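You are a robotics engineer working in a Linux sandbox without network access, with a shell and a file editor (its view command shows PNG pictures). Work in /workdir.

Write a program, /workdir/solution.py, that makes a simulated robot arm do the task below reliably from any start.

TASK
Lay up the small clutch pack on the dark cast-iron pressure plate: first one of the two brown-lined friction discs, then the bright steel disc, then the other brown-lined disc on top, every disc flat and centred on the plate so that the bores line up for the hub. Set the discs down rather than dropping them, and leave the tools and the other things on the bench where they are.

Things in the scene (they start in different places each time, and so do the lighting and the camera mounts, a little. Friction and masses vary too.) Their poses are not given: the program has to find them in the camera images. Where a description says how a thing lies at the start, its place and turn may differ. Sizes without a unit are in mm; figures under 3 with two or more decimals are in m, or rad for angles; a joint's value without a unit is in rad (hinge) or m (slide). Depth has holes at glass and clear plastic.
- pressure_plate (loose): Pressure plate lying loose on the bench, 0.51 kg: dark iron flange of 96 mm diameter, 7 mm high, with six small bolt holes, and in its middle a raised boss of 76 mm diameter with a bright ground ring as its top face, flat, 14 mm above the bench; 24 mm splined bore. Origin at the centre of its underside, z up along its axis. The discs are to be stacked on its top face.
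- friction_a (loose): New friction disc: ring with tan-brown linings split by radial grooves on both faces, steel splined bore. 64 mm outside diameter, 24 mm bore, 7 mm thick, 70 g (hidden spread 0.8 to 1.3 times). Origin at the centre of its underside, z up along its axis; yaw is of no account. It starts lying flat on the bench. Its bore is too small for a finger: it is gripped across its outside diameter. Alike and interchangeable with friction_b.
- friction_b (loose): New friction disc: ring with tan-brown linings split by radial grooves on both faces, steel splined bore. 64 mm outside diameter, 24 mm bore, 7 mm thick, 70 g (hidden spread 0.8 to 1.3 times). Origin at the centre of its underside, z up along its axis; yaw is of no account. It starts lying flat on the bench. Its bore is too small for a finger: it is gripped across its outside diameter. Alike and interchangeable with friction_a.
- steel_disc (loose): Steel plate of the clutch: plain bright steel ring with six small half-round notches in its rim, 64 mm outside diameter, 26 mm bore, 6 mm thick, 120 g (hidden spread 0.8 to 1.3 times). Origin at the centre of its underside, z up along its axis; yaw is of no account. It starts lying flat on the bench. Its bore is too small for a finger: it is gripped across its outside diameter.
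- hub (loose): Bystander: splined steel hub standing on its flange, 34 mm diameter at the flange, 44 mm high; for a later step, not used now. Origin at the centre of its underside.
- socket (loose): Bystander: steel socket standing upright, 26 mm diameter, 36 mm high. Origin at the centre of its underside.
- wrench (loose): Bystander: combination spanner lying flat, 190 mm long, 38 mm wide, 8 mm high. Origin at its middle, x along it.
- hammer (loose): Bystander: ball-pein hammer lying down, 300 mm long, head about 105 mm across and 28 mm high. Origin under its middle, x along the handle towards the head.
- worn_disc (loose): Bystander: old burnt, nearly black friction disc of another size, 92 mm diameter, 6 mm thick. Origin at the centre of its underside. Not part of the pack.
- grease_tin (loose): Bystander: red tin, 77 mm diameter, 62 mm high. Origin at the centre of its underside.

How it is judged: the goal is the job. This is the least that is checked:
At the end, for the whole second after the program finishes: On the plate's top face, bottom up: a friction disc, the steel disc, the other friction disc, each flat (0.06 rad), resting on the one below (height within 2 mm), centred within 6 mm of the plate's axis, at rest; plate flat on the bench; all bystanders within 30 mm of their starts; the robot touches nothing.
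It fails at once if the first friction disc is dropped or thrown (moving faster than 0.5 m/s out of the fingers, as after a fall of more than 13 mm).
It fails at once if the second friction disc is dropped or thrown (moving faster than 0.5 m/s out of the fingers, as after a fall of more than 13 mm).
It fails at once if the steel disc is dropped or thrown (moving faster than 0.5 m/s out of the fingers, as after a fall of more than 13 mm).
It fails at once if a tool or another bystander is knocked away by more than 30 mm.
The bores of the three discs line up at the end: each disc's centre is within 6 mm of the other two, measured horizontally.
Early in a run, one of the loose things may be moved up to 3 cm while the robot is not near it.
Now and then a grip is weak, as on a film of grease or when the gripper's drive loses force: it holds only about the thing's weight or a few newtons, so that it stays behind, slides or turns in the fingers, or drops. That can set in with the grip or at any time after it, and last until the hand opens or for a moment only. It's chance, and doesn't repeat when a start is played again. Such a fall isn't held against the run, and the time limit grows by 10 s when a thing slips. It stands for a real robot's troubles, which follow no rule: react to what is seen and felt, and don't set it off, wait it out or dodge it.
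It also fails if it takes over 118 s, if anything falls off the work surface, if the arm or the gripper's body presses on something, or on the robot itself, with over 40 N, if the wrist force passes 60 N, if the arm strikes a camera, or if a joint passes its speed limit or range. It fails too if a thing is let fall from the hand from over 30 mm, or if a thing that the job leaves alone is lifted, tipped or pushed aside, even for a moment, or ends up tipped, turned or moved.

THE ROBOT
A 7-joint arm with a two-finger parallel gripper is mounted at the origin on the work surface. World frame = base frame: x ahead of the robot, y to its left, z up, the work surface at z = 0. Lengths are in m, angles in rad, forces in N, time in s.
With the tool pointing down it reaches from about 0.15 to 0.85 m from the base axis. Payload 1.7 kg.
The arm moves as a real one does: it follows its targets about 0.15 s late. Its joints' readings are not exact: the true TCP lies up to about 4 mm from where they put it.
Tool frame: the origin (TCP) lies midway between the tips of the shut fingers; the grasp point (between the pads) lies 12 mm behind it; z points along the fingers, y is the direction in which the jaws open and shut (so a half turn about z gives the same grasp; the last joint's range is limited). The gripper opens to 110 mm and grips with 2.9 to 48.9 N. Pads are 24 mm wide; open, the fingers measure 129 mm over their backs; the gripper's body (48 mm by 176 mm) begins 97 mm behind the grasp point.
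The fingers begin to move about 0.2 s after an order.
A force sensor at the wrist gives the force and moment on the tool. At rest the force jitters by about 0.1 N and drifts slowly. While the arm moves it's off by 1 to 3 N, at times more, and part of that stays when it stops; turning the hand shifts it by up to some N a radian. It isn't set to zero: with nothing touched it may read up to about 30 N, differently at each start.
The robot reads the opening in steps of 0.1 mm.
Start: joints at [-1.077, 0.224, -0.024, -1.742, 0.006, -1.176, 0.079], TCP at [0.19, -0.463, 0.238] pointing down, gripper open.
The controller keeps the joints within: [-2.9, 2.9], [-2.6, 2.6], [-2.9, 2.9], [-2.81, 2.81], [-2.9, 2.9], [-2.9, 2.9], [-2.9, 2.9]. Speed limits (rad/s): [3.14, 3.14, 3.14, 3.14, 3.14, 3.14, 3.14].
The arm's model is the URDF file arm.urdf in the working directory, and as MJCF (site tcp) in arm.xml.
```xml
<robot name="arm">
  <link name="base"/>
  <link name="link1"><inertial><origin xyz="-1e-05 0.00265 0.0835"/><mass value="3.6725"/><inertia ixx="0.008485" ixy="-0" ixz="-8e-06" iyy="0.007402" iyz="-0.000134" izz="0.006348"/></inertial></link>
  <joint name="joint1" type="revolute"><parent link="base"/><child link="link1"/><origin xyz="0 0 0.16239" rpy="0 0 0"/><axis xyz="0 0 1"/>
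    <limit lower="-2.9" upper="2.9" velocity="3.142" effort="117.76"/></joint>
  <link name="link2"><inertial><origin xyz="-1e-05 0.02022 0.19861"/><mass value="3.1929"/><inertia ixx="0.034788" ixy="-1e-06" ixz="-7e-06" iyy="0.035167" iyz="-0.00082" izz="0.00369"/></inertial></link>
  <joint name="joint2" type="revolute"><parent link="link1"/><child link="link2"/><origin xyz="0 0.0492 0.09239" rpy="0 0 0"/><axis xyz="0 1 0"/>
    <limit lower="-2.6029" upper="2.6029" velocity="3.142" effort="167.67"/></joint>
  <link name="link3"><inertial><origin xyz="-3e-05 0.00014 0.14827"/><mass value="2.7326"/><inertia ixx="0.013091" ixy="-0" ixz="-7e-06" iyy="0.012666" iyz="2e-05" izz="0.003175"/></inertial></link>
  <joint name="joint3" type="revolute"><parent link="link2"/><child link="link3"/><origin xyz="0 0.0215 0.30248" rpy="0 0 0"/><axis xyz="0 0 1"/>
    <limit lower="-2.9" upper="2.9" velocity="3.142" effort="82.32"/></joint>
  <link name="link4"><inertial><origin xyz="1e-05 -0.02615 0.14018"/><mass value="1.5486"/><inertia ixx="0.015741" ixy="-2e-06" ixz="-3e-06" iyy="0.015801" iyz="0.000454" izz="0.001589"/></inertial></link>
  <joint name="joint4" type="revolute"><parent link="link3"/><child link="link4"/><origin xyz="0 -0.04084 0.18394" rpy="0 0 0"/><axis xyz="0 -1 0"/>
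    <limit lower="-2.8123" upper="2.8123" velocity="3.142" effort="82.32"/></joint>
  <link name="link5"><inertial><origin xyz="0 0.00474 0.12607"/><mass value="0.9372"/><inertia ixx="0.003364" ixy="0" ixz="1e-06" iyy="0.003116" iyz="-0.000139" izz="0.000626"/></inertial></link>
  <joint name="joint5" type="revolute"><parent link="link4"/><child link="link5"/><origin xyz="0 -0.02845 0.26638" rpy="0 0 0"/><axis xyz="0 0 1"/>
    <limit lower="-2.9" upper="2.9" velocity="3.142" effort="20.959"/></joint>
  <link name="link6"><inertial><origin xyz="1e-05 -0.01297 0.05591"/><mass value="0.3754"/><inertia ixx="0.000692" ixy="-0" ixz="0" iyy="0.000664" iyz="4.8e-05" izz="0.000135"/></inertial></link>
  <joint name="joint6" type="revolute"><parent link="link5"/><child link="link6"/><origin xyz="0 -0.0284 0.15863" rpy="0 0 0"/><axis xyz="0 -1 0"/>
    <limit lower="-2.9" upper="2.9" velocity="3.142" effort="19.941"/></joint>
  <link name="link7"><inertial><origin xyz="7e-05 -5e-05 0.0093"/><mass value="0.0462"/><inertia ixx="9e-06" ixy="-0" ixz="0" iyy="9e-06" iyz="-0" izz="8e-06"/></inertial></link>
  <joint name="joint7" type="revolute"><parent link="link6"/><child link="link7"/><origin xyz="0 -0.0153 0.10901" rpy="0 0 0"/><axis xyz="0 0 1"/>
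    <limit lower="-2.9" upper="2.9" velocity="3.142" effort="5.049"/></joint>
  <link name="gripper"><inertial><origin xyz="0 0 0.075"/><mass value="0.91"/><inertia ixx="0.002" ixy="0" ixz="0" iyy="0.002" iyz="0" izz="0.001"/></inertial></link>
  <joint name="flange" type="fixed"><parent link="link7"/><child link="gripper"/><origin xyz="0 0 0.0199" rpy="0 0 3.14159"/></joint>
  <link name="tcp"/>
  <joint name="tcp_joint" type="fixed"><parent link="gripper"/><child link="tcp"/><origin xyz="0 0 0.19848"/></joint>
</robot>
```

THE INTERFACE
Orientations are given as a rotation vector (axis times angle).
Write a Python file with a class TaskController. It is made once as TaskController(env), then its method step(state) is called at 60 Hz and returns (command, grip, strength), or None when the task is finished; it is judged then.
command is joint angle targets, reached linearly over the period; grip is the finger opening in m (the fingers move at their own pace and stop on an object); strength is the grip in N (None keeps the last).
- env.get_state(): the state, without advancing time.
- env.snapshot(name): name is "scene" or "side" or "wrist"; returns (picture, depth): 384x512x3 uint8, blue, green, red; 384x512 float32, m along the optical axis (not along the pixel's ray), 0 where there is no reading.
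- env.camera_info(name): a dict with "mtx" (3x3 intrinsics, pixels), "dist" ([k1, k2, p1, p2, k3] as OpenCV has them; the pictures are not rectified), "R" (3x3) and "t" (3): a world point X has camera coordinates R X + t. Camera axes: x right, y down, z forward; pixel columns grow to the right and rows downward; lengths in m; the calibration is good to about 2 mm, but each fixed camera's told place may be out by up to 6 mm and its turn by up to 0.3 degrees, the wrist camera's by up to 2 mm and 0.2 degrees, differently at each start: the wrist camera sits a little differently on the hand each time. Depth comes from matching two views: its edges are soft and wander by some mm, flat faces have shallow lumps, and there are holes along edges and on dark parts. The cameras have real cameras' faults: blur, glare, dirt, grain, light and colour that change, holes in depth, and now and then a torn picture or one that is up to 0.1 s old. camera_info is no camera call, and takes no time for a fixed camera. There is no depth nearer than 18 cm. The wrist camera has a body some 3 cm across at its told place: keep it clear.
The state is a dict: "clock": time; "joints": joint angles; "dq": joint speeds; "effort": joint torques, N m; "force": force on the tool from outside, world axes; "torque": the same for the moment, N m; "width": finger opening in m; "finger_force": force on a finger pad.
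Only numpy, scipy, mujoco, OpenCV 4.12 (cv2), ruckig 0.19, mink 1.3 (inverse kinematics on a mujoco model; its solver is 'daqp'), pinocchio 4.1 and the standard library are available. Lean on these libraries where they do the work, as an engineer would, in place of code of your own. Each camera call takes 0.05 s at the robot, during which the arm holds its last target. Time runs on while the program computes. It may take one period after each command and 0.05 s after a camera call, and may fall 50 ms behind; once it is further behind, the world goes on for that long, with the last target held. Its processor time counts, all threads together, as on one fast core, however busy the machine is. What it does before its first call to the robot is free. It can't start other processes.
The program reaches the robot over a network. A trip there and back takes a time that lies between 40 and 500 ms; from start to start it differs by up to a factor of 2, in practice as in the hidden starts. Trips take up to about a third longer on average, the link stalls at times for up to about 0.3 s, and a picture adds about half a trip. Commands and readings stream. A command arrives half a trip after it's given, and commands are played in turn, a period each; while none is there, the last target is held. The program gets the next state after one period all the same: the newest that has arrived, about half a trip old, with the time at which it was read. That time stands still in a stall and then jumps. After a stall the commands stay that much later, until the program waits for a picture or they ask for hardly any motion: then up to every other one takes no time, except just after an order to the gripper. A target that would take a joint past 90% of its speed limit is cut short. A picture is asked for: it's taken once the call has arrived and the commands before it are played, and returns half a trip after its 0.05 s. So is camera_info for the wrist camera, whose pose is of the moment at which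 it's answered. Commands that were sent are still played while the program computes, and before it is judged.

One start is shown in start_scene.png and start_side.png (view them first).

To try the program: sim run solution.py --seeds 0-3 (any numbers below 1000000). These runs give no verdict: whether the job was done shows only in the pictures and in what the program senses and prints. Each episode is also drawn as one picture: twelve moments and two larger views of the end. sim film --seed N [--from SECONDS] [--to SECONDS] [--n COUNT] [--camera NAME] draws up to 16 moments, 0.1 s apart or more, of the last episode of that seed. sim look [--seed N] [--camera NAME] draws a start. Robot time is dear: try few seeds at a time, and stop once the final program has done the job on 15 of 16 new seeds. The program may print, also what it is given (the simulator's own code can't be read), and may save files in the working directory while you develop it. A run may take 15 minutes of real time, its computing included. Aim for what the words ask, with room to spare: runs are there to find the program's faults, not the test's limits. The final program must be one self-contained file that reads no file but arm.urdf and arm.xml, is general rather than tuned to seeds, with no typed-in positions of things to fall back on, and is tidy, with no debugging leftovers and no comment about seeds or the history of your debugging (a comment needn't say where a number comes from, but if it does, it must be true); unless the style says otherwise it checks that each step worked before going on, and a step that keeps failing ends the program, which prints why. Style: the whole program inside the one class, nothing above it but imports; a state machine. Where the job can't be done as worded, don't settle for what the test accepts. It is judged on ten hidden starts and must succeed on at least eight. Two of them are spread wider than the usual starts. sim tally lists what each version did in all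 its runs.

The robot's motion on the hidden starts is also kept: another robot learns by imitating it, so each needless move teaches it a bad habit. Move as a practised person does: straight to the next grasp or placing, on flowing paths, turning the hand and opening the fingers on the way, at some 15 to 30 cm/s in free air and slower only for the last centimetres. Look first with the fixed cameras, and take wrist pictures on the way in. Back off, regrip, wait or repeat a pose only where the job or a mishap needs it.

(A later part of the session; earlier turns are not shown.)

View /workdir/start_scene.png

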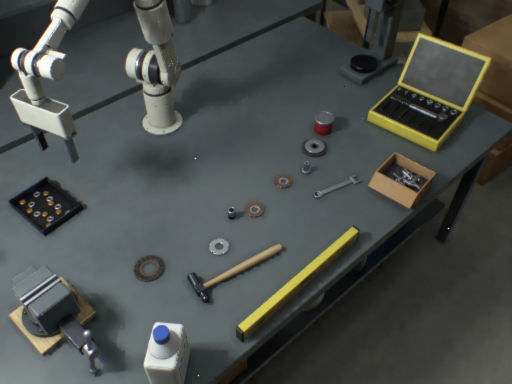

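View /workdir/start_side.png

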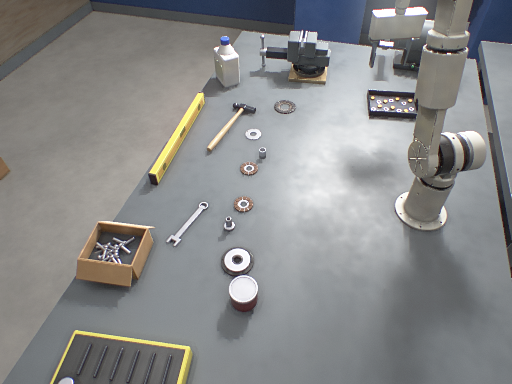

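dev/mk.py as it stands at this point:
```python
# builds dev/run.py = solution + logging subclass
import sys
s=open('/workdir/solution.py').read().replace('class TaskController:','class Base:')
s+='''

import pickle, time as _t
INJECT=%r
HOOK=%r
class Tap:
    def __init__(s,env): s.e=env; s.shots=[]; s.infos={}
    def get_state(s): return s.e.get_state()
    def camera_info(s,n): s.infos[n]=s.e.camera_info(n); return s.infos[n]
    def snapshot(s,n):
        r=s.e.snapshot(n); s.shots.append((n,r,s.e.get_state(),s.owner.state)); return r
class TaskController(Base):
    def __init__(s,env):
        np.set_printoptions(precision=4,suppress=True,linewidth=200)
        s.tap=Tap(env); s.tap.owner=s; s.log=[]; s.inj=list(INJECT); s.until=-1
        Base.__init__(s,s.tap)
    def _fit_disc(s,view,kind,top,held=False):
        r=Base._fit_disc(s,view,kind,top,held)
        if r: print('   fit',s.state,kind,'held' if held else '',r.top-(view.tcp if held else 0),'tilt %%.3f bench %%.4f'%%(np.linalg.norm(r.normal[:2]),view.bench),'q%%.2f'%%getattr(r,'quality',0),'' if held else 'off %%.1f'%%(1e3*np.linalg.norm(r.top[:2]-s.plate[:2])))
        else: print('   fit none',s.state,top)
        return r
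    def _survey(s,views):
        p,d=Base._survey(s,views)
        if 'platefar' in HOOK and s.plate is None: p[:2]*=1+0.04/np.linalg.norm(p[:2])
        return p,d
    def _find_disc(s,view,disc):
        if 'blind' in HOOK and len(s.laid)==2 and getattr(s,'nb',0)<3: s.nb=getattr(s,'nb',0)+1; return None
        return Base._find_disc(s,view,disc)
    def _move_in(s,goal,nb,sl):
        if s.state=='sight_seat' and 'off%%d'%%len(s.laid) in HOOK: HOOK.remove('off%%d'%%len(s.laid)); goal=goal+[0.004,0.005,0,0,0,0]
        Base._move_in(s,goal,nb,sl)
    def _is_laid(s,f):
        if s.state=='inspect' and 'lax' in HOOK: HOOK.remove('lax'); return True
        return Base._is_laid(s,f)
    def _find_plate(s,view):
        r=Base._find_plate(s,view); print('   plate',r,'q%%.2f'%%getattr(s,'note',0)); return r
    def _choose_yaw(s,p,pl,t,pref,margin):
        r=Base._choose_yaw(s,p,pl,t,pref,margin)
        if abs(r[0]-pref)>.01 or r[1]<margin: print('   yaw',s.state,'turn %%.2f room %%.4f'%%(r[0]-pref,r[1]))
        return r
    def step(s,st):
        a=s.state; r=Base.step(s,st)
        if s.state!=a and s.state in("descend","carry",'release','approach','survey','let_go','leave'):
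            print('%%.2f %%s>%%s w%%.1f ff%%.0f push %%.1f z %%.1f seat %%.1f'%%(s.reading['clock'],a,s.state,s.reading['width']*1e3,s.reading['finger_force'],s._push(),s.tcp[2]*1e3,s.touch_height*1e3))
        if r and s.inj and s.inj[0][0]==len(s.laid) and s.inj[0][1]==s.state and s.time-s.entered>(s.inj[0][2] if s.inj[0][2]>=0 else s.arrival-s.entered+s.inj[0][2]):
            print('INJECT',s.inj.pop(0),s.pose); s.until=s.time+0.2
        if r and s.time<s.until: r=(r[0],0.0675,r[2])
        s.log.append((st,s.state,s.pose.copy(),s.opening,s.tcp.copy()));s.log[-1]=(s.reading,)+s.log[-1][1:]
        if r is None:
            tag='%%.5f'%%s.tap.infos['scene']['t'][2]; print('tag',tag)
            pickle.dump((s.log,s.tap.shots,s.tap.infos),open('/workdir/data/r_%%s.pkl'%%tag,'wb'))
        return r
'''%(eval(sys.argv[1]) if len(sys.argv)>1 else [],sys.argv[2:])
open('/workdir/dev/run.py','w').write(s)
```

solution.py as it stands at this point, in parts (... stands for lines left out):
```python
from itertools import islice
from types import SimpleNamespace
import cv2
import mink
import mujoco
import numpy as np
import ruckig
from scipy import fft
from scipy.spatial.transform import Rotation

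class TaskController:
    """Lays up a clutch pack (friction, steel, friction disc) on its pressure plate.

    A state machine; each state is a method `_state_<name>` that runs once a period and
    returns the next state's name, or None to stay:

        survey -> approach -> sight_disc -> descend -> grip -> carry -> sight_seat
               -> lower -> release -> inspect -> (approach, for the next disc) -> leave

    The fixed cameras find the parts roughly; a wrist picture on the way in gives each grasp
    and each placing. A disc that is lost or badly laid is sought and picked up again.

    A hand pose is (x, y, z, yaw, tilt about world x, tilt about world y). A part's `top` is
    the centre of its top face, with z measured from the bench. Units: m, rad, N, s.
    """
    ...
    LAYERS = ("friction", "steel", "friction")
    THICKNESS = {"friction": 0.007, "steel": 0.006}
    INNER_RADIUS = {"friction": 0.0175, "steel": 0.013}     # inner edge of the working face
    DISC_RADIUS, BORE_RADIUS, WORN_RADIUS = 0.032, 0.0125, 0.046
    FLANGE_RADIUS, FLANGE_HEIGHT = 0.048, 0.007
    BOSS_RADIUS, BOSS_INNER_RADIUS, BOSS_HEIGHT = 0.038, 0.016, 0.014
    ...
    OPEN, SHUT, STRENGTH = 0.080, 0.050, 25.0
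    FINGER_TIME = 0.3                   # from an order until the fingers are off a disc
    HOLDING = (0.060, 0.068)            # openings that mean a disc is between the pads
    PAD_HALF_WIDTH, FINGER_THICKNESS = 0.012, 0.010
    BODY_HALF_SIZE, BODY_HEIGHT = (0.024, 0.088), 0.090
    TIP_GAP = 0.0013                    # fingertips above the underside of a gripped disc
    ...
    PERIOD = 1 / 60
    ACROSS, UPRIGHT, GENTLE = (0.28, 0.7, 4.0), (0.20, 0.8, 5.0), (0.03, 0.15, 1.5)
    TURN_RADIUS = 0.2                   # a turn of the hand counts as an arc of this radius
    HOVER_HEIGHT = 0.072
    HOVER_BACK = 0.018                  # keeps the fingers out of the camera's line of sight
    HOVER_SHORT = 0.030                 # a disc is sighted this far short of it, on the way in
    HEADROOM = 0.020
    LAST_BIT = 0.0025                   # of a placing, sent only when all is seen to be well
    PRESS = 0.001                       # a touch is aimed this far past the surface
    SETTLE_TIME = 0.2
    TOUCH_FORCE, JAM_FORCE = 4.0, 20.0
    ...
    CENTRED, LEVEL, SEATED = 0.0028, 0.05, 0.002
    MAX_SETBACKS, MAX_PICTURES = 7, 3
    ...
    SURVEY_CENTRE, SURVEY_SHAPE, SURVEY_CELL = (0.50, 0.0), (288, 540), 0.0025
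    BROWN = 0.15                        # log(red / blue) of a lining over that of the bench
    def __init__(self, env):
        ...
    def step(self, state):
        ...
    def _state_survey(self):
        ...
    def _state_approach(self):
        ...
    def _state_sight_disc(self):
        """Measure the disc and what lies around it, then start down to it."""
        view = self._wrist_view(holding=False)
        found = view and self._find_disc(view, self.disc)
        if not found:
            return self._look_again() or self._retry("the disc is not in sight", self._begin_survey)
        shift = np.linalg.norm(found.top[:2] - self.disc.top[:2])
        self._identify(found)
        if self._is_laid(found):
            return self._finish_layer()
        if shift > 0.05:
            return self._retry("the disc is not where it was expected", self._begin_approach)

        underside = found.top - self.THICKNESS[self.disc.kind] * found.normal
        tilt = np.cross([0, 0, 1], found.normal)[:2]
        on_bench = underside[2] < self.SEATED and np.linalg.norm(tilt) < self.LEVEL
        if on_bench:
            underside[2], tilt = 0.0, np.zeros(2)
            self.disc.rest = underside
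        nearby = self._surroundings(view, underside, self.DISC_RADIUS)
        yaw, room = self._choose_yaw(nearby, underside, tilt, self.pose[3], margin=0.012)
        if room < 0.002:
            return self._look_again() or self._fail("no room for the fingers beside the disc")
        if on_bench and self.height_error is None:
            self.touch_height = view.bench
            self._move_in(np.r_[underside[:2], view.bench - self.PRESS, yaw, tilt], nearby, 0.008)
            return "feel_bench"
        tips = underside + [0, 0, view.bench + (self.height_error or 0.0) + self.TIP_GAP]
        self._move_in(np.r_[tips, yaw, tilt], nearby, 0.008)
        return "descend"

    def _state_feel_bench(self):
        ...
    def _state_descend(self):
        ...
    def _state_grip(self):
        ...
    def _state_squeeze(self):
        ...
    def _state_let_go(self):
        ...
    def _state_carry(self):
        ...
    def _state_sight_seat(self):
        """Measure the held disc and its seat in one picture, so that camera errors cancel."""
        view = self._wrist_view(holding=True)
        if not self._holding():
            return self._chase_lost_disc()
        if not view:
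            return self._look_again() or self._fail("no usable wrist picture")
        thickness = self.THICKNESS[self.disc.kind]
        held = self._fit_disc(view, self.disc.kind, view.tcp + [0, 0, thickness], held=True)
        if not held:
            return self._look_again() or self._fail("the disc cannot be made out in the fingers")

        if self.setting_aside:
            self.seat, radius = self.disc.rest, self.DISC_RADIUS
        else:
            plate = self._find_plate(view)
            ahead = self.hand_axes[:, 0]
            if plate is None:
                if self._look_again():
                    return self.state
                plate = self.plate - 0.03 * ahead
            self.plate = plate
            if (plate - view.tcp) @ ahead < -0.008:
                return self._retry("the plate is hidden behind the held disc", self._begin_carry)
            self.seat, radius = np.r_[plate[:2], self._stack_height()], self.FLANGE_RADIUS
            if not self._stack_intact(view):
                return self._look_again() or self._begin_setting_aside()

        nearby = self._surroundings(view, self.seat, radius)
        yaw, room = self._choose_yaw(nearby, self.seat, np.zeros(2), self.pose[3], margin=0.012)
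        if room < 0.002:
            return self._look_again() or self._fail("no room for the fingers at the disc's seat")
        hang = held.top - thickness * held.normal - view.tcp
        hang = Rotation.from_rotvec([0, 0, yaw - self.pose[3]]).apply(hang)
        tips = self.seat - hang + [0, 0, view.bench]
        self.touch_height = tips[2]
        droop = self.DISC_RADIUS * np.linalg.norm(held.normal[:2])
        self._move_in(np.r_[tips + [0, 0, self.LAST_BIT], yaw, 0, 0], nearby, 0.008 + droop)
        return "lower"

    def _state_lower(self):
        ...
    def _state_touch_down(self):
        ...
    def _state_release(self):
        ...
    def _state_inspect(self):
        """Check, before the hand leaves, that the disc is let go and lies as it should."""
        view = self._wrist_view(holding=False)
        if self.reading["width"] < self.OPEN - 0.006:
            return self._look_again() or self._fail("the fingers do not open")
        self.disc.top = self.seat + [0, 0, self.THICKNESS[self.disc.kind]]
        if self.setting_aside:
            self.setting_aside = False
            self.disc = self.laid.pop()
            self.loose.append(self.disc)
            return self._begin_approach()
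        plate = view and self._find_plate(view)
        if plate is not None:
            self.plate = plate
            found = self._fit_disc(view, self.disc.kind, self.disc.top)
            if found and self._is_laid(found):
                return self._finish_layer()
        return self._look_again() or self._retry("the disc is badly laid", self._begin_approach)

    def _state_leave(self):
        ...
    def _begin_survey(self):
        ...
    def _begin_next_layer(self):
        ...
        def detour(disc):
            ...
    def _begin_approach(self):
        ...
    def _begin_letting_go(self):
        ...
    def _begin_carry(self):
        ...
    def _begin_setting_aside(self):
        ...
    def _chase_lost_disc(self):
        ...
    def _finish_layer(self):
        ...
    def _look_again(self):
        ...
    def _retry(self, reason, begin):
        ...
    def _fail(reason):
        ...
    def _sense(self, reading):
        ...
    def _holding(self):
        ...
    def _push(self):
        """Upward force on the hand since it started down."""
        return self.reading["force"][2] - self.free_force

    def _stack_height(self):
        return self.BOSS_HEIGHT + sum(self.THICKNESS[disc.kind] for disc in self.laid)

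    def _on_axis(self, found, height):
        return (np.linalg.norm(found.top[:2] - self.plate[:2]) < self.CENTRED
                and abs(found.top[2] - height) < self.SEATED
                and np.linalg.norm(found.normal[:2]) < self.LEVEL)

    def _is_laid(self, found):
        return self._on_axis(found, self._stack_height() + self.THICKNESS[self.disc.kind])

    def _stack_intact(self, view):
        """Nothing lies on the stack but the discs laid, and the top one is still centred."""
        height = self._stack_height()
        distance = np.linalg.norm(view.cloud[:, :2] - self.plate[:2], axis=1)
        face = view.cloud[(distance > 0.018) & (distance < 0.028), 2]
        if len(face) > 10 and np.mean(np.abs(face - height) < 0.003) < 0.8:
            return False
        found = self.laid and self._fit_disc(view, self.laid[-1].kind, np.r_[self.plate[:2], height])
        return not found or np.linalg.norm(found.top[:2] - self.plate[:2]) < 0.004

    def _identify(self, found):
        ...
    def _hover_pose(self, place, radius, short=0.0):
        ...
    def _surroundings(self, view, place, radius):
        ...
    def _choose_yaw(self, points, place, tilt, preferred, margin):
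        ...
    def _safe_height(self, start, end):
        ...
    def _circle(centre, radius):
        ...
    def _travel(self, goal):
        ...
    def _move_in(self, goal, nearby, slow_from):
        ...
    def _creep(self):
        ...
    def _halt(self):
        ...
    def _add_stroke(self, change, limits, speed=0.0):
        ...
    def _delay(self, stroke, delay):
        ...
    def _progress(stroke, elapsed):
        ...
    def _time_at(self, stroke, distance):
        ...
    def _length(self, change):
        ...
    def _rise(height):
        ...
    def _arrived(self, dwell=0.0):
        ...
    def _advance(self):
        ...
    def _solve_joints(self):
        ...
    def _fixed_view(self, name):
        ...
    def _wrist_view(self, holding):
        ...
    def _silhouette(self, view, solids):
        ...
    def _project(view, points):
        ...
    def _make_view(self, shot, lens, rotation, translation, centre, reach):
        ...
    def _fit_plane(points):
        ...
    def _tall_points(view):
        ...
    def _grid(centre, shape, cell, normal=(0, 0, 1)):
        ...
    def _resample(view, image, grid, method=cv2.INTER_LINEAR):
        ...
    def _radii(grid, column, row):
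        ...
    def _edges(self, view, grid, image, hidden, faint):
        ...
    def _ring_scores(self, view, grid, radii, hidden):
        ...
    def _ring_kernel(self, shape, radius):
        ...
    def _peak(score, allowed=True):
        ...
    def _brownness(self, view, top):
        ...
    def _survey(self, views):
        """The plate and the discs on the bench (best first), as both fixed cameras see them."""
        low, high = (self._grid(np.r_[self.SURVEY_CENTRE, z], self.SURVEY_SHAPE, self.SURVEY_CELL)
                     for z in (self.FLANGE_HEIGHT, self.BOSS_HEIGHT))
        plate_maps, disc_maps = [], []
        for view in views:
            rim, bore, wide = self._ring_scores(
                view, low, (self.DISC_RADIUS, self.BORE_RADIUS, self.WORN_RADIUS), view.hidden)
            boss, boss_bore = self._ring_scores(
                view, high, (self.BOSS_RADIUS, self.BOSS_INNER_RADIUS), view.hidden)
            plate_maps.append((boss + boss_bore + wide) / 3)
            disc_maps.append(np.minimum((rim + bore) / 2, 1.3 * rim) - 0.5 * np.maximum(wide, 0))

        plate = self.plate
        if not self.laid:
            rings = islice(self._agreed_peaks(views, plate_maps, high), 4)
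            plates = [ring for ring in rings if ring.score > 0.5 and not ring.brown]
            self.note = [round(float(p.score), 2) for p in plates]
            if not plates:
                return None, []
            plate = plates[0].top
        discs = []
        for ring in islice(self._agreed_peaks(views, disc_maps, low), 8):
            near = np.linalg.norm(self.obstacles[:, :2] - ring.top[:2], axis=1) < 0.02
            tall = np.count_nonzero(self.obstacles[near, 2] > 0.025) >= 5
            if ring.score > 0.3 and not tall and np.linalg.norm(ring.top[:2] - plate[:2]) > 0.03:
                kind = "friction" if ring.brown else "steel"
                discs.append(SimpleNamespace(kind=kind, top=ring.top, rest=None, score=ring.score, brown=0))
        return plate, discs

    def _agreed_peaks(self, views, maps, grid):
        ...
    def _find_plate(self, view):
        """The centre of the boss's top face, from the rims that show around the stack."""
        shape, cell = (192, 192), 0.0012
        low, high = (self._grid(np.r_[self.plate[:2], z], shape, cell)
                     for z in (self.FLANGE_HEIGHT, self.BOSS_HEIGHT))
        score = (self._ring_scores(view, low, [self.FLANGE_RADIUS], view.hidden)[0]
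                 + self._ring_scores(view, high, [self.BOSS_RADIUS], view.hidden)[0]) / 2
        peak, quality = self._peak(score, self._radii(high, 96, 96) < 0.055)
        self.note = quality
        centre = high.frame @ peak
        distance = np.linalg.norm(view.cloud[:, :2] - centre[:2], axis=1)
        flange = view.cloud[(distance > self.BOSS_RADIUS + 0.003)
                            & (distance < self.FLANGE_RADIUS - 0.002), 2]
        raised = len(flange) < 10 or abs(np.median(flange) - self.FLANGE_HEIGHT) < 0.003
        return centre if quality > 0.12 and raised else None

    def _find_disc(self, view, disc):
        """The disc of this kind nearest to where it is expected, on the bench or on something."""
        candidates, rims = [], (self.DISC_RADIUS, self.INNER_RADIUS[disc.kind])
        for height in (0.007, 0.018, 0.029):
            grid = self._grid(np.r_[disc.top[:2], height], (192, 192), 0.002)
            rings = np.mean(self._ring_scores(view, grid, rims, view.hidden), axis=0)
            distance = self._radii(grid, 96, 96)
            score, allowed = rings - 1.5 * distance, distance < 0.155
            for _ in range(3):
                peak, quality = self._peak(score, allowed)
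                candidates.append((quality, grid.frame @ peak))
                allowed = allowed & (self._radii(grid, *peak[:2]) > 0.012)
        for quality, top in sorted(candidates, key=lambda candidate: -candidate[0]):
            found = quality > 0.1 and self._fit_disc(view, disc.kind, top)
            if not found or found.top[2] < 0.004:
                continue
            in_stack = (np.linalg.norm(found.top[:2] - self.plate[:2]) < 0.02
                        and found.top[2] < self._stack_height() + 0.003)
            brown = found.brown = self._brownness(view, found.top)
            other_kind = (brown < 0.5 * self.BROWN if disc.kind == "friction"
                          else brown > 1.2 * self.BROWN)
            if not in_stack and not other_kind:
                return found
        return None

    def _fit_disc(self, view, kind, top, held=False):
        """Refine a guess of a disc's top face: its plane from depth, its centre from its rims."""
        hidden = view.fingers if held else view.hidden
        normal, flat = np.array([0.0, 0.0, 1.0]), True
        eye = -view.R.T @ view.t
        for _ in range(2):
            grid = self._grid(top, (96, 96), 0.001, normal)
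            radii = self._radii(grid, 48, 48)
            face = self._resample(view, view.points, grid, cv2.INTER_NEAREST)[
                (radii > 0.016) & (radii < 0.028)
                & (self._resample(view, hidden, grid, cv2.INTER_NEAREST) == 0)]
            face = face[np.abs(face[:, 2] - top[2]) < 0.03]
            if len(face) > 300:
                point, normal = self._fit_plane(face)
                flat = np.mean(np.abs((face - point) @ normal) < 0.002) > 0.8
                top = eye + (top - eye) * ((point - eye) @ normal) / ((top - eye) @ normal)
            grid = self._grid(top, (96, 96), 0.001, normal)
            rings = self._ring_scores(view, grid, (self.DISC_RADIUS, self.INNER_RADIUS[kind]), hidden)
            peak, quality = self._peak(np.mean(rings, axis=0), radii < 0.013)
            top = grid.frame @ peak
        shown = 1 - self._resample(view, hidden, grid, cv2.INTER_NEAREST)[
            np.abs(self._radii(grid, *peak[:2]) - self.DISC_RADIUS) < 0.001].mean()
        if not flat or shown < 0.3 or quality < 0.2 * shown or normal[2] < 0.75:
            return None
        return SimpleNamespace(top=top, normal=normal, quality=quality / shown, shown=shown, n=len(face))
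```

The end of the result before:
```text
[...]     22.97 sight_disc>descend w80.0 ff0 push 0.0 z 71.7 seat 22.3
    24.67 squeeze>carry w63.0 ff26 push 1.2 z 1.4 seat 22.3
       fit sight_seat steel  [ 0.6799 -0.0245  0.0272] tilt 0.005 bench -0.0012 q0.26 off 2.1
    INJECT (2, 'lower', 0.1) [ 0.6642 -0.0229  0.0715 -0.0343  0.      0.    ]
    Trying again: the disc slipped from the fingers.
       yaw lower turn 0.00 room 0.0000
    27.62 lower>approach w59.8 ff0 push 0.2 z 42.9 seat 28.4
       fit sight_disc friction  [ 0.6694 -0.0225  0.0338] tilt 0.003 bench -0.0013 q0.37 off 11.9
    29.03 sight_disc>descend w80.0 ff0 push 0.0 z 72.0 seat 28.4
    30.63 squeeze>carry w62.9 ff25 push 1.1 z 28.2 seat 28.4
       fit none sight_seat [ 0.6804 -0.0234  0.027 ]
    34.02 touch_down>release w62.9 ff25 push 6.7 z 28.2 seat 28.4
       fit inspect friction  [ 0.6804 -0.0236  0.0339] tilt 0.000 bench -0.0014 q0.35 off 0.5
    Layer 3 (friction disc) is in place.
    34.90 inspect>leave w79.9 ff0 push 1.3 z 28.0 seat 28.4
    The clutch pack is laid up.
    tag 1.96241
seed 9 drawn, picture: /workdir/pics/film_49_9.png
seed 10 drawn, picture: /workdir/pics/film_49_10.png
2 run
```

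```bash
cd /workdir; cp solution.py dev/with_notes.py; python3 - <<'E'
s=open('solution.py').read()
def rep(a,b,n=1):
    global s
    assert s.count(a)==n,(a,s.count(a)); s=s.replace(a,b)
rep("            self.note = [round(float(p.score), 2) for p in plates]\n","")
rep("        self.note = quality\n","")
rep(", score=ring.score, brown=0","")
rep("brown = found.brown = ","brown = ")
rep(", quality=quality / shown, shown=shown, n=len(face)","")
rep('''        if not held:
            return self._look_again() or self._fail("the disc cannot be made out in the fingers")
''','''        if held:
            hang = held.top - thickness * held.normal - view.tcp
            droop = self.DISC_RADIUS * np.linalg.norm(held.normal[:2])
        elif self._look_again():
            return self.state
        else:                               # take it to lie as gripped, and go down with care
            hang = np.array([0, 0, -self.TIP_GAP - (self.height_error or 0.0)])
            droop = self.DISC_RADIUS
''')
rep("        hang = held.top - thickness * held.normal - view.tcp\n        hang = Rot","        hang = Rot")
rep('''        self.touch_height = tips[2]
        droop = self.DISC_RADIUS * np.linalg.norm(held.normal[:2])
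''','''        self.touch_height = tips[2]
''')
rep('''        if self._is_laid(found):
            return self._finish_layer()
        if shift''','''        if self._is_laid(view, found):
            return self._finish_layer()
        if shift''')
rep('''        plate = view and self._find_plate(view)
        if plate is not None:
            self.plate = plate
            found = self._fit_disc(view, self.disc.kind, self.disc.top)
            if found and self._is_laid(found):
                return self._finish_layer()
''','''        found = view and self._fit_disc(view, self.disc.kind, self.disc.top)
        if found and self._is_laid(view, found):
            return self._finish_layer()
''')
a=s.index('    def _on_axis');b=s.index('    def _stack_intact')
s=s[:a]+'''    def _is_laid(self, view, found):
        """The disc is flat, rests on the stack, and is centred on the plate in the same picture."""
        height = self._stack_height() + self.THICKNESS[self.disc.kind]
        if abs(found.top[2] - height) > self.SEATED or np.linalg.norm(found.normal[:2]) > self.LEVEL:
            return False
        plate = self._find_plate(view)
        if plate is None:
            return False
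        self.plate = plate
        return np.linalg.norm(found.top[:2] - plate[:2]) < self.CENTRED

'''+s[b:]
rep('''        survey -> approach -> sight_disc -> descend -> grip -> carry -> sight_seat
               -> lower -> release -> inspect -> (approach, for the next disc) -> leave
''','''        survey
        for each disc:  approach, sight_disc, [feel_bench], descend, grip, squeeze,
                        carry, sight_seat, lower, touch_down, release, inspect
        leave
''')
open('solution.py','w').write(s)
s=open('dev/mk.py').read()
rep("def _is_laid(s,f)","def _is_laid(s,v,f)");rep("Base._is_laid(s,f)","Base._is_laid(s,v,f)")
open('dev/mk.py','w').write(s)
E
awk 'length>100{print FILENAME": "FNR": "length}' solution.py; cat solution.py
```

```text
solution.py: 420: 101
solution.py: 435: 101
solution.py: 726: 101
solution.py: 881: 102
from itertools import islice
from types import SimpleNamespace

import cv2
import mink
import mujoco
import numpy as np
import ruckig
from scipy import fft
from scipy.spatial.transform import Rotation


class TaskController:
    """Lays up a clutch pack (friction, steel, friction disc) on its pressure plate.

    A state machine; each state is a method `_state_<name>` that runs once a period and
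    returns the next state's name, or None to stay:

        survey
        for each disc:  approach, sight_disc, [feel_bench], descend, grip, squeeze,
                        carry, sight_seat, lower, touch_down, release, inspect
        leave

    The fixed cameras find the parts roughly; a wrist picture on the way in gives each grasp
    and each placing. A disc that is lost or badly laid is sought and picked up again.

    A hand pose is (x, y, z, yaw, tilt about world x, tilt about world y). A part's `top` is
    the centre of its top face, with z measured from the bench. Units: m, rad, N, s.
    """

    # The parts.
    LAYERS = ("friction", "steel", "friction")
    THICKNESS = {"friction": 0.007, "steel": 0.006}
    INNER_RADIUS = {"friction": 0.0175, "steel": 0.013}     # inner edge of the working face
    DISC_RADIUS, BORE_RADIUS, WORN_RADIUS = 0.032, 0.0125, 0.046
    FLANGE_RADIUS, FLANGE_HEIGHT = 0.048, 0.007
    BOSS_RADIUS, BOSS_INNER_RADIUS, BOSS_HEIGHT = 0.038, 0.016, 0.014

    # The hand.
    OPEN, SHUT, STRENGTH = 0.080, 0.050, 25.0
    FINGER_TIME = 0.3                   # from an order until the fingers are off a disc
    HOLDING = (0.060, 0.068)            # openings that mean a disc is between the pads
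    PAD_HALF_WIDTH, FINGER_THICKNESS = 0.012, 0.010
    BODY_HALF_SIZE, BODY_HEIGHT = (0.024, 0.088), 0.090
    TIP_GAP = 0.0013                    # fingertips above the underside of a gripped disc

    # Motion. Limits are (speed, acceleration, jerk).
    PERIOD = 1 / 60
    ACROSS, UPRIGHT, GENTLE = (0.28, 0.7, 4.0), (0.20, 0.8, 5.0), (0.03, 0.15, 1.5)
    TURN_RADIUS = 0.2                   # a turn of the hand counts as an arc of this radius
    HOVER_HEIGHT = 0.072
    HOVER_BACK = 0.018                  # keeps the fingers out of the camera's line of sight
    HOVER_SHORT = 0.030                 # a disc is sighted this far short of it, on the way in
    HEADROOM = 0.020
    LAST_BIT = 0.0025                   # of a placing, sent only when all is seen to be well
    PRESS = 0.001                       # a touch is aimed this far past the surface
    SETTLE_TIME = 0.2
    TOUCH_FORCE, JAM_FORCE = 4.0, 20.0

    # Checks.
    CENTRED, LEVEL, SEATED = 0.0028, 0.05, 0.002
    MAX_SETBACKS, MAX_PICTURES = 7, 3

    # Vision.
    SURVEY_CENTRE, SURVEY_SHAPE, SURVEY_CELL = (0.50, 0.0), (288, 540), 0.0025
    BROWN = 0.15                        # log(red / blue) of a lining over that of the bench

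    def __init__(self, env):
        cv2.setNumThreads(1)
        model = mujoco.MjModel.from_xml_path("arm.xml")
        self.sensed_arm, self.target_arm = mink.Configuration(model), mink.Configuration(model)
        self.hand_task = mink.FrameTask("tcp", "site", position_cost=1.0, orientation_cost=1.0)
        self.posture_task = mink.PostureTask(model, cost=[0, 0, 0.02, 0, 0.02, 0, 0])
        self.posture_task.set_target(np.zeros(model.nq))
        self.ik_limits = [mink.ConfigurationLimit(model)]
        self.ring_kernels = {}

        self.env = env
        self._sense(env.get_state())
        self.wrist_lens = env.camera_info("wrist")
        self.wrist_mount = (self.wrist_lens["R"] @ self.hand_axes,
                            self.wrist_lens["R"] @ self.tcp + self.wrist_lens["t"])
        self.target_arm.update(self.reading["joints"])
        yaw = np.arctan2(self.hand_axes[1, 0], self.hand_axes[0, 0])
        self.pose = np.r_[self.tcp, yaw, 0.0, 0.0]
        self.lookout = self.pose.copy()     # leaves the fixed cameras a clear view
        self.goal = self.pose.copy()
        self.velocity = np.zeros(6)
        self.strokes = []
        self.opening = self.reading["width"]
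        self.time = self.entered = self.arrival = 0.0

        self.plate = None                   # centre of the boss's top face
        self.obstacles = np.zeros((0, 3))
        self.loose, self.laid = [], []
        self.disc = None                    # the disc being worked on
        self.disc_between_pads = self.setting_aside = False
        self.seat = None                    # where the held disc's underside is to go
        self.height_error = None            # the bench's height as felt, less its height as seen
        self.touch_height = 0.0             # of the TCP, at the touch that is expected next
        self.clear_height = 0.0             # of the TCP, above the last target's neighbours
        self.free_force = 0.0
        self.setbacks = self.pictures = 0
        self.state = "survey"

    def step(self, state):
        self._sense(state)
        following = getattr(self, "_state_" + self.state)()
        if following and following != self.state:
            self.state, self.entered, self.pictures = following, self.time, 0
        if self.state in ("done", "failed"):
            return None
        self._advance()
        return self._solve_joints(), self.opening, self.STRENGTH

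    # ------------------------------------------------------------------ states

    def _state_survey(self):
        """Find the plate, the loose discs and everything tall with the fixed cameras."""
        if not self._arrived():
            return None
        views = [self._fixed_view(name) for name in ("scene", "side")]
        if not all(views):
            return self._look_again() or self._fail("the fixed cameras do not show the bench")
        self.obstacles = np.vstack([self._tall_points(view) for view in views])
        plate, discs = self._survey(views)
        wanted = self.LAYERS[len(self.laid):]
        loose = []
        for kind in set(wanted):
            loose += [disc for disc in discs if disc.kind == kind][:wanted.count(kind)]
        if plate is None or len(loose) < len(wanted):
            return self._look_again() or self._fail("the fixed cameras do not show all parts")
        self.plate, self.loose = plate, loose
        off_plate = np.linalg.norm(self.obstacles[:, :2] - plate[:2], axis=1) > self.FLANGE_RADIUS
        self.obstacles = self.obstacles[off_plate]
        return self._begin_next_layer()

    def _state_approach(self):
        return "sight_disc" if self._arrived(self.SETTLE_TIME) else None

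    def _state_sight_disc(self):
        """Measure the disc and what lies around it, then start down to it."""
        view = self._wrist_view(holding=False)
        found = view and self._find_disc(view, self.disc)
        if not found:
            return self._look_again() or self._retry("the disc is not in sight", self._begin_survey)
        shift = np.linalg.norm(found.top[:2] - self.disc.top[:2])
        self._identify(found)
        if self._is_laid(view, found):
            return self._finish_layer()
        if shift > 0.05:
            return self._retry("the disc is not where it was expected", self._begin_approach)

        underside = found.top - self.THICKNESS[self.disc.kind] * found.normal
        tilt = np.cross([0, 0, 1], found.normal)[:2]
        on_bench = underside[2] < self.SEATED and np.linalg.norm(tilt) < self.LEVEL
        if on_bench:
            underside[2], tilt = 0.0, np.zeros(2)
            self.disc.rest = underside
        nearby = self._surroundings(view, underside, self.DISC_RADIUS)
        yaw, room = self._choose_yaw(nearby, underside, tilt, self.pose[3], margin=0.012)
        if room < 0.002:
            return self._look_again() or self._fail("no room for the fingers beside the disc")
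        if on_bench and self.height_error is None:
            self.touch_height = view.bench
            self._move_in(np.r_[underside[:2], view.bench - self.PRESS, yaw, tilt], nearby, 0.008)
            return "feel_bench"
        tips = underside + [0, 0, view.bench + (self.height_error or 0.0) + self.TIP_GAP]
        self._move_in(np.r_[tips, yaw, tilt], nearby, 0.008)
        return "descend"

    def _state_feel_bench(self):
        """Touch the bench beside the first disc: the discs are too thin for the camera's error."""
        above = self.tcp[2] - self.touch_height
        if above < 0.003 and self._push() > self.TOUCH_FORCE:
            self.height_error = above
            self._halt()
            self._add_stroke(self._rise(1.4 * self.TIP_GAP), self.UPRIGHT)   # joints stick a little
            return "descend"
        if self._push() > self.JAM_FORCE:
            return self._retry("the fingers met something on the way down", self._begin_approach)
        if above < -0.005:
            return self._retry("the bench was not felt", self._begin_approach)
        self._creep()
        return None

    def _state_descend(self):
        if self._push() > self.JAM_FORCE and self.tcp[2] > self.goal[2]:
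            return self._retry("the fingers met something on the way down", self._begin_approach)
        if self._arrived():
            self.opening = self.SHUT
            return "grip"
        return None

    def _state_grip(self):
        if self.reading["width"] < self.HOLDING[1]:
            return "squeeze"
        if self.time - self.entered > 2.5:
            return self._retry("the fingers do not close", self._begin_letting_go)
        return None

    def _state_squeeze(self):
        """The fingers have met the disc: go on as soon as the grip is firm."""
        if self._holding() and self.reading["finger_force"] > 0.6 * self.STRENGTH:
            return self._begin_carry()
        if self.time - self.entered > 0.5:
            return self._retry("the grip did not take", self._begin_letting_go)
        return None

    def _state_let_go(self):
        """Open after a failed grip. If the disc was between the pads, close on it anew."""
        waited = self.time - self.entered
        if waited < self.FINGER_TIME or self.reading["width"] < self.OPEN - 0.002:
            return self._fail("the fingers do not open") if waited > 2.5 else None
        if not self.disc_between_pads:
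            return self._begin_approach()
        self.opening = self.SHUT
        return "grip"

    def _state_carry(self):
        if not self._holding():
            return self._chase_lost_disc()
        return "sight_seat" if self._arrived(self.SETTLE_TIME) else None

    def _state_sight_seat(self):
        """Measure the held disc and its seat in one picture, so that camera errors cancel."""
        view = self._wrist_view(holding=True)
        if not self._holding():
            return self._chase_lost_disc()
        if not view:
            return self._look_again() or self._fail("no usable wrist picture")
        thickness = self.THICKNESS[self.disc.kind]
        held = self._fit_disc(view, self.disc.kind, view.tcp + [0, 0, thickness], held=True)
        if held:
            hang = held.top - thickness * held.normal - view.tcp
            droop = self.DISC_RADIUS * np.linalg.norm(held.normal[:2])
        elif self._look_again():
            return self.state
        else:                               # take it to lie as gripped, and go down with care
            hang = np.array([0, 0, -self.TIP_GAP - (self.height_error or 0.0)])
            droop = self.DISC_RADIUS

        if self.setting_aside:
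            self.seat, radius = self.disc.rest, self.DISC_RADIUS
        else:
            plate = self._find_plate(view)
            ahead = self.hand_axes[:, 0]
            if plate is None:
                if self._look_again():
                    return self.state
                plate = self.plate - 0.03 * ahead
            self.plate = plate
            if (plate - view.tcp) @ ahead < -0.008:
                return self._retry("the plate is hidden behind the held disc", self._begin_carry)
            self.seat, radius = np.r_[plate[:2], self._stack_height()], self.FLANGE_RADIUS
            if not self._stack_intact(view):
                return self._look_again() or self._begin_setting_aside()

        nearby = self._surroundings(view, self.seat, radius)
        yaw, room = self._choose_yaw(nearby, self.seat, np.zeros(2), self.pose[3], margin=0.012)
        if room < 0.002:
            return self._look_again() or self._fail("no room for the fingers at the disc's seat")
        hang = Rotation.from_rotvec([0, 0, yaw - self.pose[3]]).apply(hang)
        tips = self.seat - hang + [0, 0, view.bench]
        self.touch_height = tips[2]
        self._move_in(np.r_[tips + [0, 0, self.LAST_BIT], yaw, 0, 0], nearby, 0.008 + droop)
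        return "lower"

    def _state_lower(self):
        """Hold back the last millimetres until the disc is known to have come down in the hand.

        Fingers that have lost it close, and would be driven onto it before the news arrives.
        """
        if not self._holding():
            return self._chase_lost_disc()
        above = self.tcp[2] - self.touch_height
        if above > 0.008 and self._push() > self.JAM_FORCE:
            return self._retry("the disc met something above its seat", self._begin_carry)
        if above <= 0.008 and self._push() > 2 * self.TOUCH_FORCE:
            return "touch_down"             # it has slid down in the fingers and lands early
        if above < 2 * self.LAST_BIT:
            self._add_stroke(self._rise(-self.LAST_BIT - self.PRESS), self.UPRIGHT)
            return "touch_down"
        return None

    def _state_touch_down(self):
        """Let go once the seat is felt to carry the disc."""
        if not self._holding():
            return self._chase_lost_disc()
        above = self.tcp[2] - self.touch_height
        sure = np.interp(above, [0.0003, 0.002], [self.TOUCH_FORCE / 2, 2 * self.TOUCH_FORCE])
        if self._push() > sure:
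            self._halt()
            self.opening = self.OPEN
            return "release"
        if above < -0.005:
            return self._retry("no seat was felt under the disc", self._begin_carry)
        self._creep()
        return None

    def _state_release(self):
        return "inspect" if self.time - self.entered > self.FINGER_TIME else None

    def _state_inspect(self):
        """Check, before the hand leaves, that the disc is let go and lies as it should."""
        view = self._wrist_view(holding=False)
        if self.reading["width"] < self.OPEN - 0.006:
            return self._look_again() or self._fail("the fingers do not open")
        self.disc.top = self.seat + [0, 0, self.THICKNESS[self.disc.kind]]
        if self.setting_aside:
            self.setting_aside = False
            self.disc = self.laid.pop()
            self.loose.append(self.disc)
            return self._begin_approach()
        found = view and self._fit_disc(view, self.disc.kind, self.disc.top)
        if found and self._is_laid(view, found):
< truncated lines 321-631 >
        view.relief = np.nan_to_num(view.points[..., 2])
        view.holes = cv2.dilate((view.depth == 0).astype(np.uint8), np.ones((5, 5), np.uint8))
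        usable = (view.hidden == 0) & (view.depth > 0)
        view.cloud = view.points[::2, ::2][usable[::2, ::2]]
        return view

    def _silhouette(self, view, solids):
        """Mask of convex solids given in the tool frame, with a margin."""
        mask = np.zeros(view.depth.shape, np.uint8)
        for corners in solids:
            pixels = self._project(view, view.tcp + corners @ self.hand_axes.T)
            cv2.fillConvexPoly(mask, cv2.convexHull(pixels), 1)
        return cv2.dilate(mask, np.ones((9, 9), np.uint8))

    @staticmethod
    def _project(view, points):
        seen = (points @ view.R.T + view.t) @ view.K.T
        return np.round(seen[:, :2] / seen[:, 2:]).astype(np.int32)

    def _make_view(self, shot, lens, rotation, translation, centre, reach):
        """A picture with its points, its camera pose corrected to make the bench z = 0."""
        picture, depth = shot
        mtx = lens["mtx"]
        if np.any(lens["dist"]):
            maps = cv2.initUndistortRectifyMap(mtx, lens["dist"], None, mtx, depth.shape[::-1],
                                               cv2.CV_32FC1)
            picture = cv2.remap(picture, *maps, cv2.INTER_LINEAR)
            depth = cv2.remap(depth, *maps, cv2.INTER_NEAREST)
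        depth = cv2.medianBlur(depth, 3)
        rows, columns = (np.arange(size, dtype=np.float32) for size in depth.shape)
        rays = cv2.merge([depth * columns, depth * rows[:, None], depth])
        eye = -rotation.T @ translation
        sample = rays[::5, ::5][depth[::5, ::5] > 0] @ (rotation.T @ np.linalg.inv(mtx)).T + eye
        sample = sample[(np.linalg.norm(sample[:, :2] - centre, axis=1) < reach)
                        & (np.abs(sample[:, 2]) < 0.03)]
        if len(sample) < 100:
            return None
        point, normal = self._fit_plane(sample)
        rotation = rotation @ Rotation.from_rotvec(np.cross([0, 0, 1], normal)).as_matrix()
        bench = eye[2] - (eye - point) @ normal
        eye[2] -= bench
        points = cv2.transform(rays, np.c_[rotation.T @ np.linalg.inv(mtx), eye])
        points[depth == 0] = np.nan
        tone = cv2.LUT(picture, np.log(np.arange(256, dtype=np.float32) + 12))
        return SimpleNamespace(tone=tone, depth=depth, points=points, bench=bench,
                               K=mtx, R=rotation, t=-rotation @ eye)

    @staticmethod
    def _fit_plane(points):
        """Robust fit of a roughly level plane; returns a point on it and its upward normal."""
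        centre = np.median(points, axis=0)
        design = np.c_[points[:, :2] - centre[:2], np.ones(len(points))]
        error = np.abs(points[:, 2] - centre[2])
        for _ in range(5):
            close = error <= 2.5 * np.median(error)
            fit = np.linalg.lstsq(design[close], points[close, 2], rcond=None)[0]
            error = np.abs(points[:, 2] - design @ fit)
        normal = np.r_[-fit[:2], 1.0]
        return np.r_[centre[:2], fit[2]], normal / np.linalg.norm(normal)

    @staticmethod
    def _tall_points(view):
        """What stands on the bench, leaving out the robot's column and its raised hand."""
        height = view.points[..., 2]
        step = cv2.morphologyEx(view.depth, cv2.MORPH_GRADIENT, np.ones((3, 3), np.uint8))
        smeared = step > 0.1                # between an edge and what lies far behind it
        points = view.points[(height > 0.018) & (height < 0.20) & ~smeared]
        reach = np.linalg.norm(points[:, :2], axis=1)
        points = points[(reach > 0.15) & (reach < 0.95) & (points[:, 0] > 0)]
        points = points[np.argsort(-points[:, 2])]
        cells = np.floor(points[:, :2] / 0.005) @ [1000, 1]
        return points[np.unique(cells, return_index=True)[1]]

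    # ------------------------------------------------------------------ finding rings
    # A picture is resampled on a grid in the plane of a part's face, where rims are true
    # circles. Rims are scored by the direction of their edges alone, since polished steel
    # can be lighter or darker than the bench.

    @staticmethod
    def _grid(centre, shape, cell, normal=(0, 0, 1)):
        """`frame` takes (column, row, 1) to the world; on a level grid rows run along x."""
        axes = Rotation.from_rotvec(np.cross([0, 0, 1], normal)).as_matrix() * cell
        corner = centre - axes[:, 0] * (shape[0] // 2) - axes[:, 1] * (shape[1] // 2)
        return SimpleNamespace(frame=np.c_[axes[:, 1], axes[:, 0], corner], shape=shape, cell=cell)

    @staticmethod
    def _resample(view, image, grid, method=cv2.INTER_LINEAR):
        homography = view.K @ (view.R @ grid.frame + np.outer(view.t, [0, 0, 1]))
        return cv2.warpPerspective(image, homography, grid.shape[::-1],
                                   flags=method | cv2.WARP_INVERSE_MAP,
                                   borderMode=cv2.BORDER_REPLICATE)

    @staticmethod
    def _radii(grid, column, row):
        rows, columns = np.ogrid[:grid.shape[0], :grid.shape[1]]
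        return np.hypot(columns - column, rows - row) * grid.cell

    def _edges(self, view, grid, image, hidden, faint):
        """Edge directions as complex numbers of doubled angle, of size 1 on a clear edge's crest."""
        image = cv2.GaussianBlur(self._resample(view, image, grid), (0, 0), 0.8)
        du, dv = cv2.Sobel(image, cv2.CV_32F, 1, 0), cv2.Sobel(image, cv2.CV_32F, 0, 1)
        uu, vv, uv = (np.einsum("ijk,ijk->ij", np.atleast_3d(a), np.atleast_3d(b))
                      for a, b in ((du, du), (dv, dv), (du, dv)))
        noise = max(14 * float(np.percentile((uu + vv)[::4, ::4], 20)), faint)
        span = 2 * int(0.0022 / grid.cell) + 1
        crest = cv2.dilate(uu + vv, np.ones((span, span), np.uint8))
        weight = (1 - self._resample(view, hidden, grid, cv2.INTER_NEAREST)) / (crest + noise)
        return ((uu - vv) * weight + 2j * uv * weight).astype(np.complex64)

    def _ring_scores(self, view, grid, radii, hidden):
        """For each radius, a map of how fully (0 to 1) an edge circles each cell."""
        edges = self._edges(view, grid, view.tone, hidden, 0.03)
        if view.relief is not None:
            edges = (edges + self._edges(view, grid, view.relief, hidden | view.holes, 2e-5)) / 2
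        spectrum = fft.fft2(edges)
        return [fft.ifft2(spectrum * self._ring_kernel(grid.shape, radius / grid.cell)).real
                for radius in radii]

    def _ring_kernel(self, shape, radius):
        if (shape, radius) not in self.ring_kernels:
            size = int(radius) + 4
            rows, columns = np.ogrid[-size:size + 1, -size:size + 1]
            offset = columns + 1j * rows
            weight = np.exp(-0.5 * ((np.abs(offset) - radius) / 0.8) ** 2)
            kernel = np.zeros(shape, np.complex64)
            kernel[rows, columns] = weight / weight.sum() * np.exp(-2j * np.angle(offset))
            self.ring_kernels[shape, radius] = fft.fft2(kernel)
        return self.ring_kernels[shape, radius]

    @staticmethod
    def _peak(score, allowed=True):
        """The best cell as (column, row, 1), refined between cells, and its score."""
        inner = np.where(allowed, score, -1.0)[1:-1, 1:-1]
        row, column = np.add(np.unravel_index(inner.argmax(), inner.shape), 1)
        shifts = [np.clip((after - before) / max(2 * (2 * best - before - after), 1e-9), -0.5, 0.5)
                  for before, best, after in (score[row, column - 1:column + 2],
                                              score[row - 1:row + 2, column])]
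        return np.array([column + shifts[0], row + shifts[1], 1.0]), inner.max()

    def _brownness(self, view, top):
        grid = self._grid(top, (52, 52), 0.002)
        tone = self._resample(view, view.tone, grid)
        redness, radii = tone[..., 2] - tone[..., 0], self._radii(grid, 26, 26)
        return (np.median(redness[(radii > 0.020) & (radii < 0.029)])
                - np.median(redness[radii > 0.038]))

    def _survey(self, views):
        """The plate and the discs on the bench (best first), as both fixed cameras see them."""
        low, high = (self._grid(np.r_[self.SURVEY_CENTRE, z], self.SURVEY_SHAPE, self.SURVEY_CELL)
                     for z in (self.FLANGE_HEIGHT, self.BOSS_HEIGHT))
        plate_maps, disc_maps = [], []
        for view in views:
            rim, bore, wide = self._ring_scores(
                view, low, (self.DISC_RADIUS, self.BORE_RADIUS, self.WORN_RADIUS), view.hidden)
            boss, boss_bore = self._ring_scores(
                view, high, (self.BOSS_RADIUS, self.BOSS_INNER_RADIUS), view.hidden)
            plate_maps.append((boss + boss_bore + wide) / 3)
            disc_maps.append(np.minimum((rim + bore) / 2, 1.3 * rim) - 0.5 * np.maximum(wide, 0))

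        plate = self.plate
        if not self.laid:
            rings = islice(self._agreed_peaks(views, plate_maps, high), 4)
            plates = [ring for ring in rings if ring.score > 0.5 and not ring.brown]
            if not plates:
                return None, []
            plate = plates[0].top
        discs = []
        for ring in islice(self._agreed_peaks(views, disc_maps, low), 8):
            near = np.linalg.norm(self.obstacles[:, :2] - ring.top[:2], axis=1) < 0.02
            tall = np.count_nonzero(self.obstacles[near, 2] > 0.025) >= 5
            if ring.score > 0.3 and not tall and np.linalg.norm(ring.top[:2] - plate[:2]) > 0.03:
                kind = "friction" if ring.brown else "steel"
                discs.append(SimpleNamespace(kind=kind, top=ring.top, rest=None))
        return plate, discs

    def _agreed_peaks(self, views, maps, grid):
        """Yield the rings in the cameras' score maps, best first, with their place and colour.

        The cameras' calibrations differ by a centimetre or two, so peaks that near count as one.
        A ring that only one camera can see still counts, for less.
        """
        slack = cv2.getStructuringElement(cv2.MORPH_ELLIPSE, (11, 11))
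        spread = np.array([cv2.dilate(score, slack) for score in maps])
        joint = np.maximum(spread.mean(axis=0), 0.7 * spread.max(axis=0))
        while True:
            row, column = np.unravel_index(joint.argmax(), joint.shape)
            top, left = max(row - 7, 0), max(column - 7, 0)
            peaks = [self._peak(score[top:row + 8, left:column + 8]) for score in maps]
            sightings = np.array([grid.frame @ (cell + [left, top, 0]) for cell, _ in peaks])
            weights = np.array([max(score, 0.01) ** 2 for _, score in peaks], float)
            weights /= weights.sum()
            brown = weights @ [self._brownness(*pair) for pair in zip(views, sightings)]
            yield SimpleNamespace(top=weights @ sightings, score=joint[row, column],
                                  brown=brown > self.BROWN)
            cv2.circle(joint, (int(column), int(row)), 18, -1.0, -1)

    def _find_plate(self, view):
        """The centre of the boss's top face, from the rims that show around the stack."""
        shape, cell = (192, 192), 0.0012
        low, high = (self._grid(np.r_[self.plate[:2], z], shape, cell)
                     for z in (self.FLANGE_HEIGHT, self.BOSS_HEIGHT))
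        score = (self._ring_scores(view, low, [self.FLANGE_RADIUS], view.hidden)[0]
                 + self._ring_scores(view, high, [self.BOSS_RADIUS], view.hidden)[0]) / 2
        peak, quality = self._peak(score, self._radii(high, 96, 96) < 0.055)
        centre = high.frame @ peak
        distance = np.linalg.norm(view.cloud[:, :2] - centre[:2], axis=1)
        flange = view.cloud[(distance > self.BOSS_RADIUS + 0.003)
                            & (distance < self.FLANGE_RADIUS - 0.002), 2]
        raised = len(flange) < 10 or abs(np.median(flange) - self.FLANGE_HEIGHT) < 0.003
        return centre if quality > 0.12 and raised else None

    def _find_disc(self, view, disc):
        """The disc of this kind nearest to where it is expected, on the bench or on something."""
        candidates, rims = [], (self.DISC_RADIUS, self.INNER_RADIUS[disc.kind])
        for height in (0.007, 0.018, 0.029):
            grid = self._grid(np.r_[disc.top[:2], height], (192, 192), 0.002)
            rings = np.mean(self._ring_scores(view, grid, rims, view.hidden), axis=0)
            distance = self._radii(grid, 96, 96)
            score, allowed = rings - 1.5 * distance, distance < 0.155
            for _ in range(3):
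                peak, quality = self._peak(score, allowed)
                candidates.append((quality, grid.frame @ peak))
                allowed = allowed & (self._radii(grid, *peak[:2]) > 0.012)
        for quality, top in sorted(candidates, key=lambda candidate: -candidate[0]):
            found = quality > 0.1 and self._fit_disc(view, disc.kind, top)
            if not found or found.top[2] < 0.004:
                continue
            in_stack = (np.linalg.norm(found.top[:2] - self.plate[:2]) < 0.02
                        and found.top[2] < self._stack_height() + 0.003)
            brown = self._brownness(view, found.top)
            other_kind = (brown < 0.5 * self.BROWN if disc.kind == "friction"
                          else brown > 1.2 * self.BROWN)
            if not in_stack and not other_kind:
                return found
        return None

    def _fit_disc(self, view, kind, top, held=False):
        """Refine a guess of a disc's top face: its plane from depth, its centre from its rims."""
        hidden = view.fingers if held else view.hidden
        normal, flat = np.array([0.0, 0.0, 1.0]), True
        eye = -view.R.T @ view.t
        for _ in range(2):
            grid = self._grid(top, (96, 96), 0.001, normal)
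            radii = self._radii(grid, 48, 48)
            face = self._resample(view, view.points, grid, cv2.INTER_NEAREST)[
                (radii > 0.016) & (radii < 0.028)
                & (self._resample(view, hidden, grid, cv2.INTER_NEAREST) == 0)]
            face = face[np.abs(face[:, 2] - top[2]) < 0.03]
            if len(face) > 300:
                point, normal = self._fit_plane(face)
                flat = np.mean(np.abs((face - point) @ normal) < 0.002) > 0.8
                top = eye + (top - eye) * ((point - eye) @ normal) / ((top - eye) @ normal)
            grid = self._grid(top, (96, 96), 0.001, normal)
            rings = self._ring_scores(view, grid, (self.DISC_RADIUS, self.INNER_RADIUS[kind]), hidden)
            peak, quality = self._peak(np.mean(rings, axis=0), radii < 0.013)
            top = grid.frame @ peak
        shown = 1 - self._resample(view, hidden, grid, cv2.INTER_NEAREST)[
            np.abs(self._radii(grid, *peak[:2]) - self.DISC_RADIUS) < 0.001].mean()
        if not flat or shown < 0.3 or quality < 0.2 * shown or normal[2] < 0.75:
            return None
        return SimpleNamespace(top=top, normal=normal)
```

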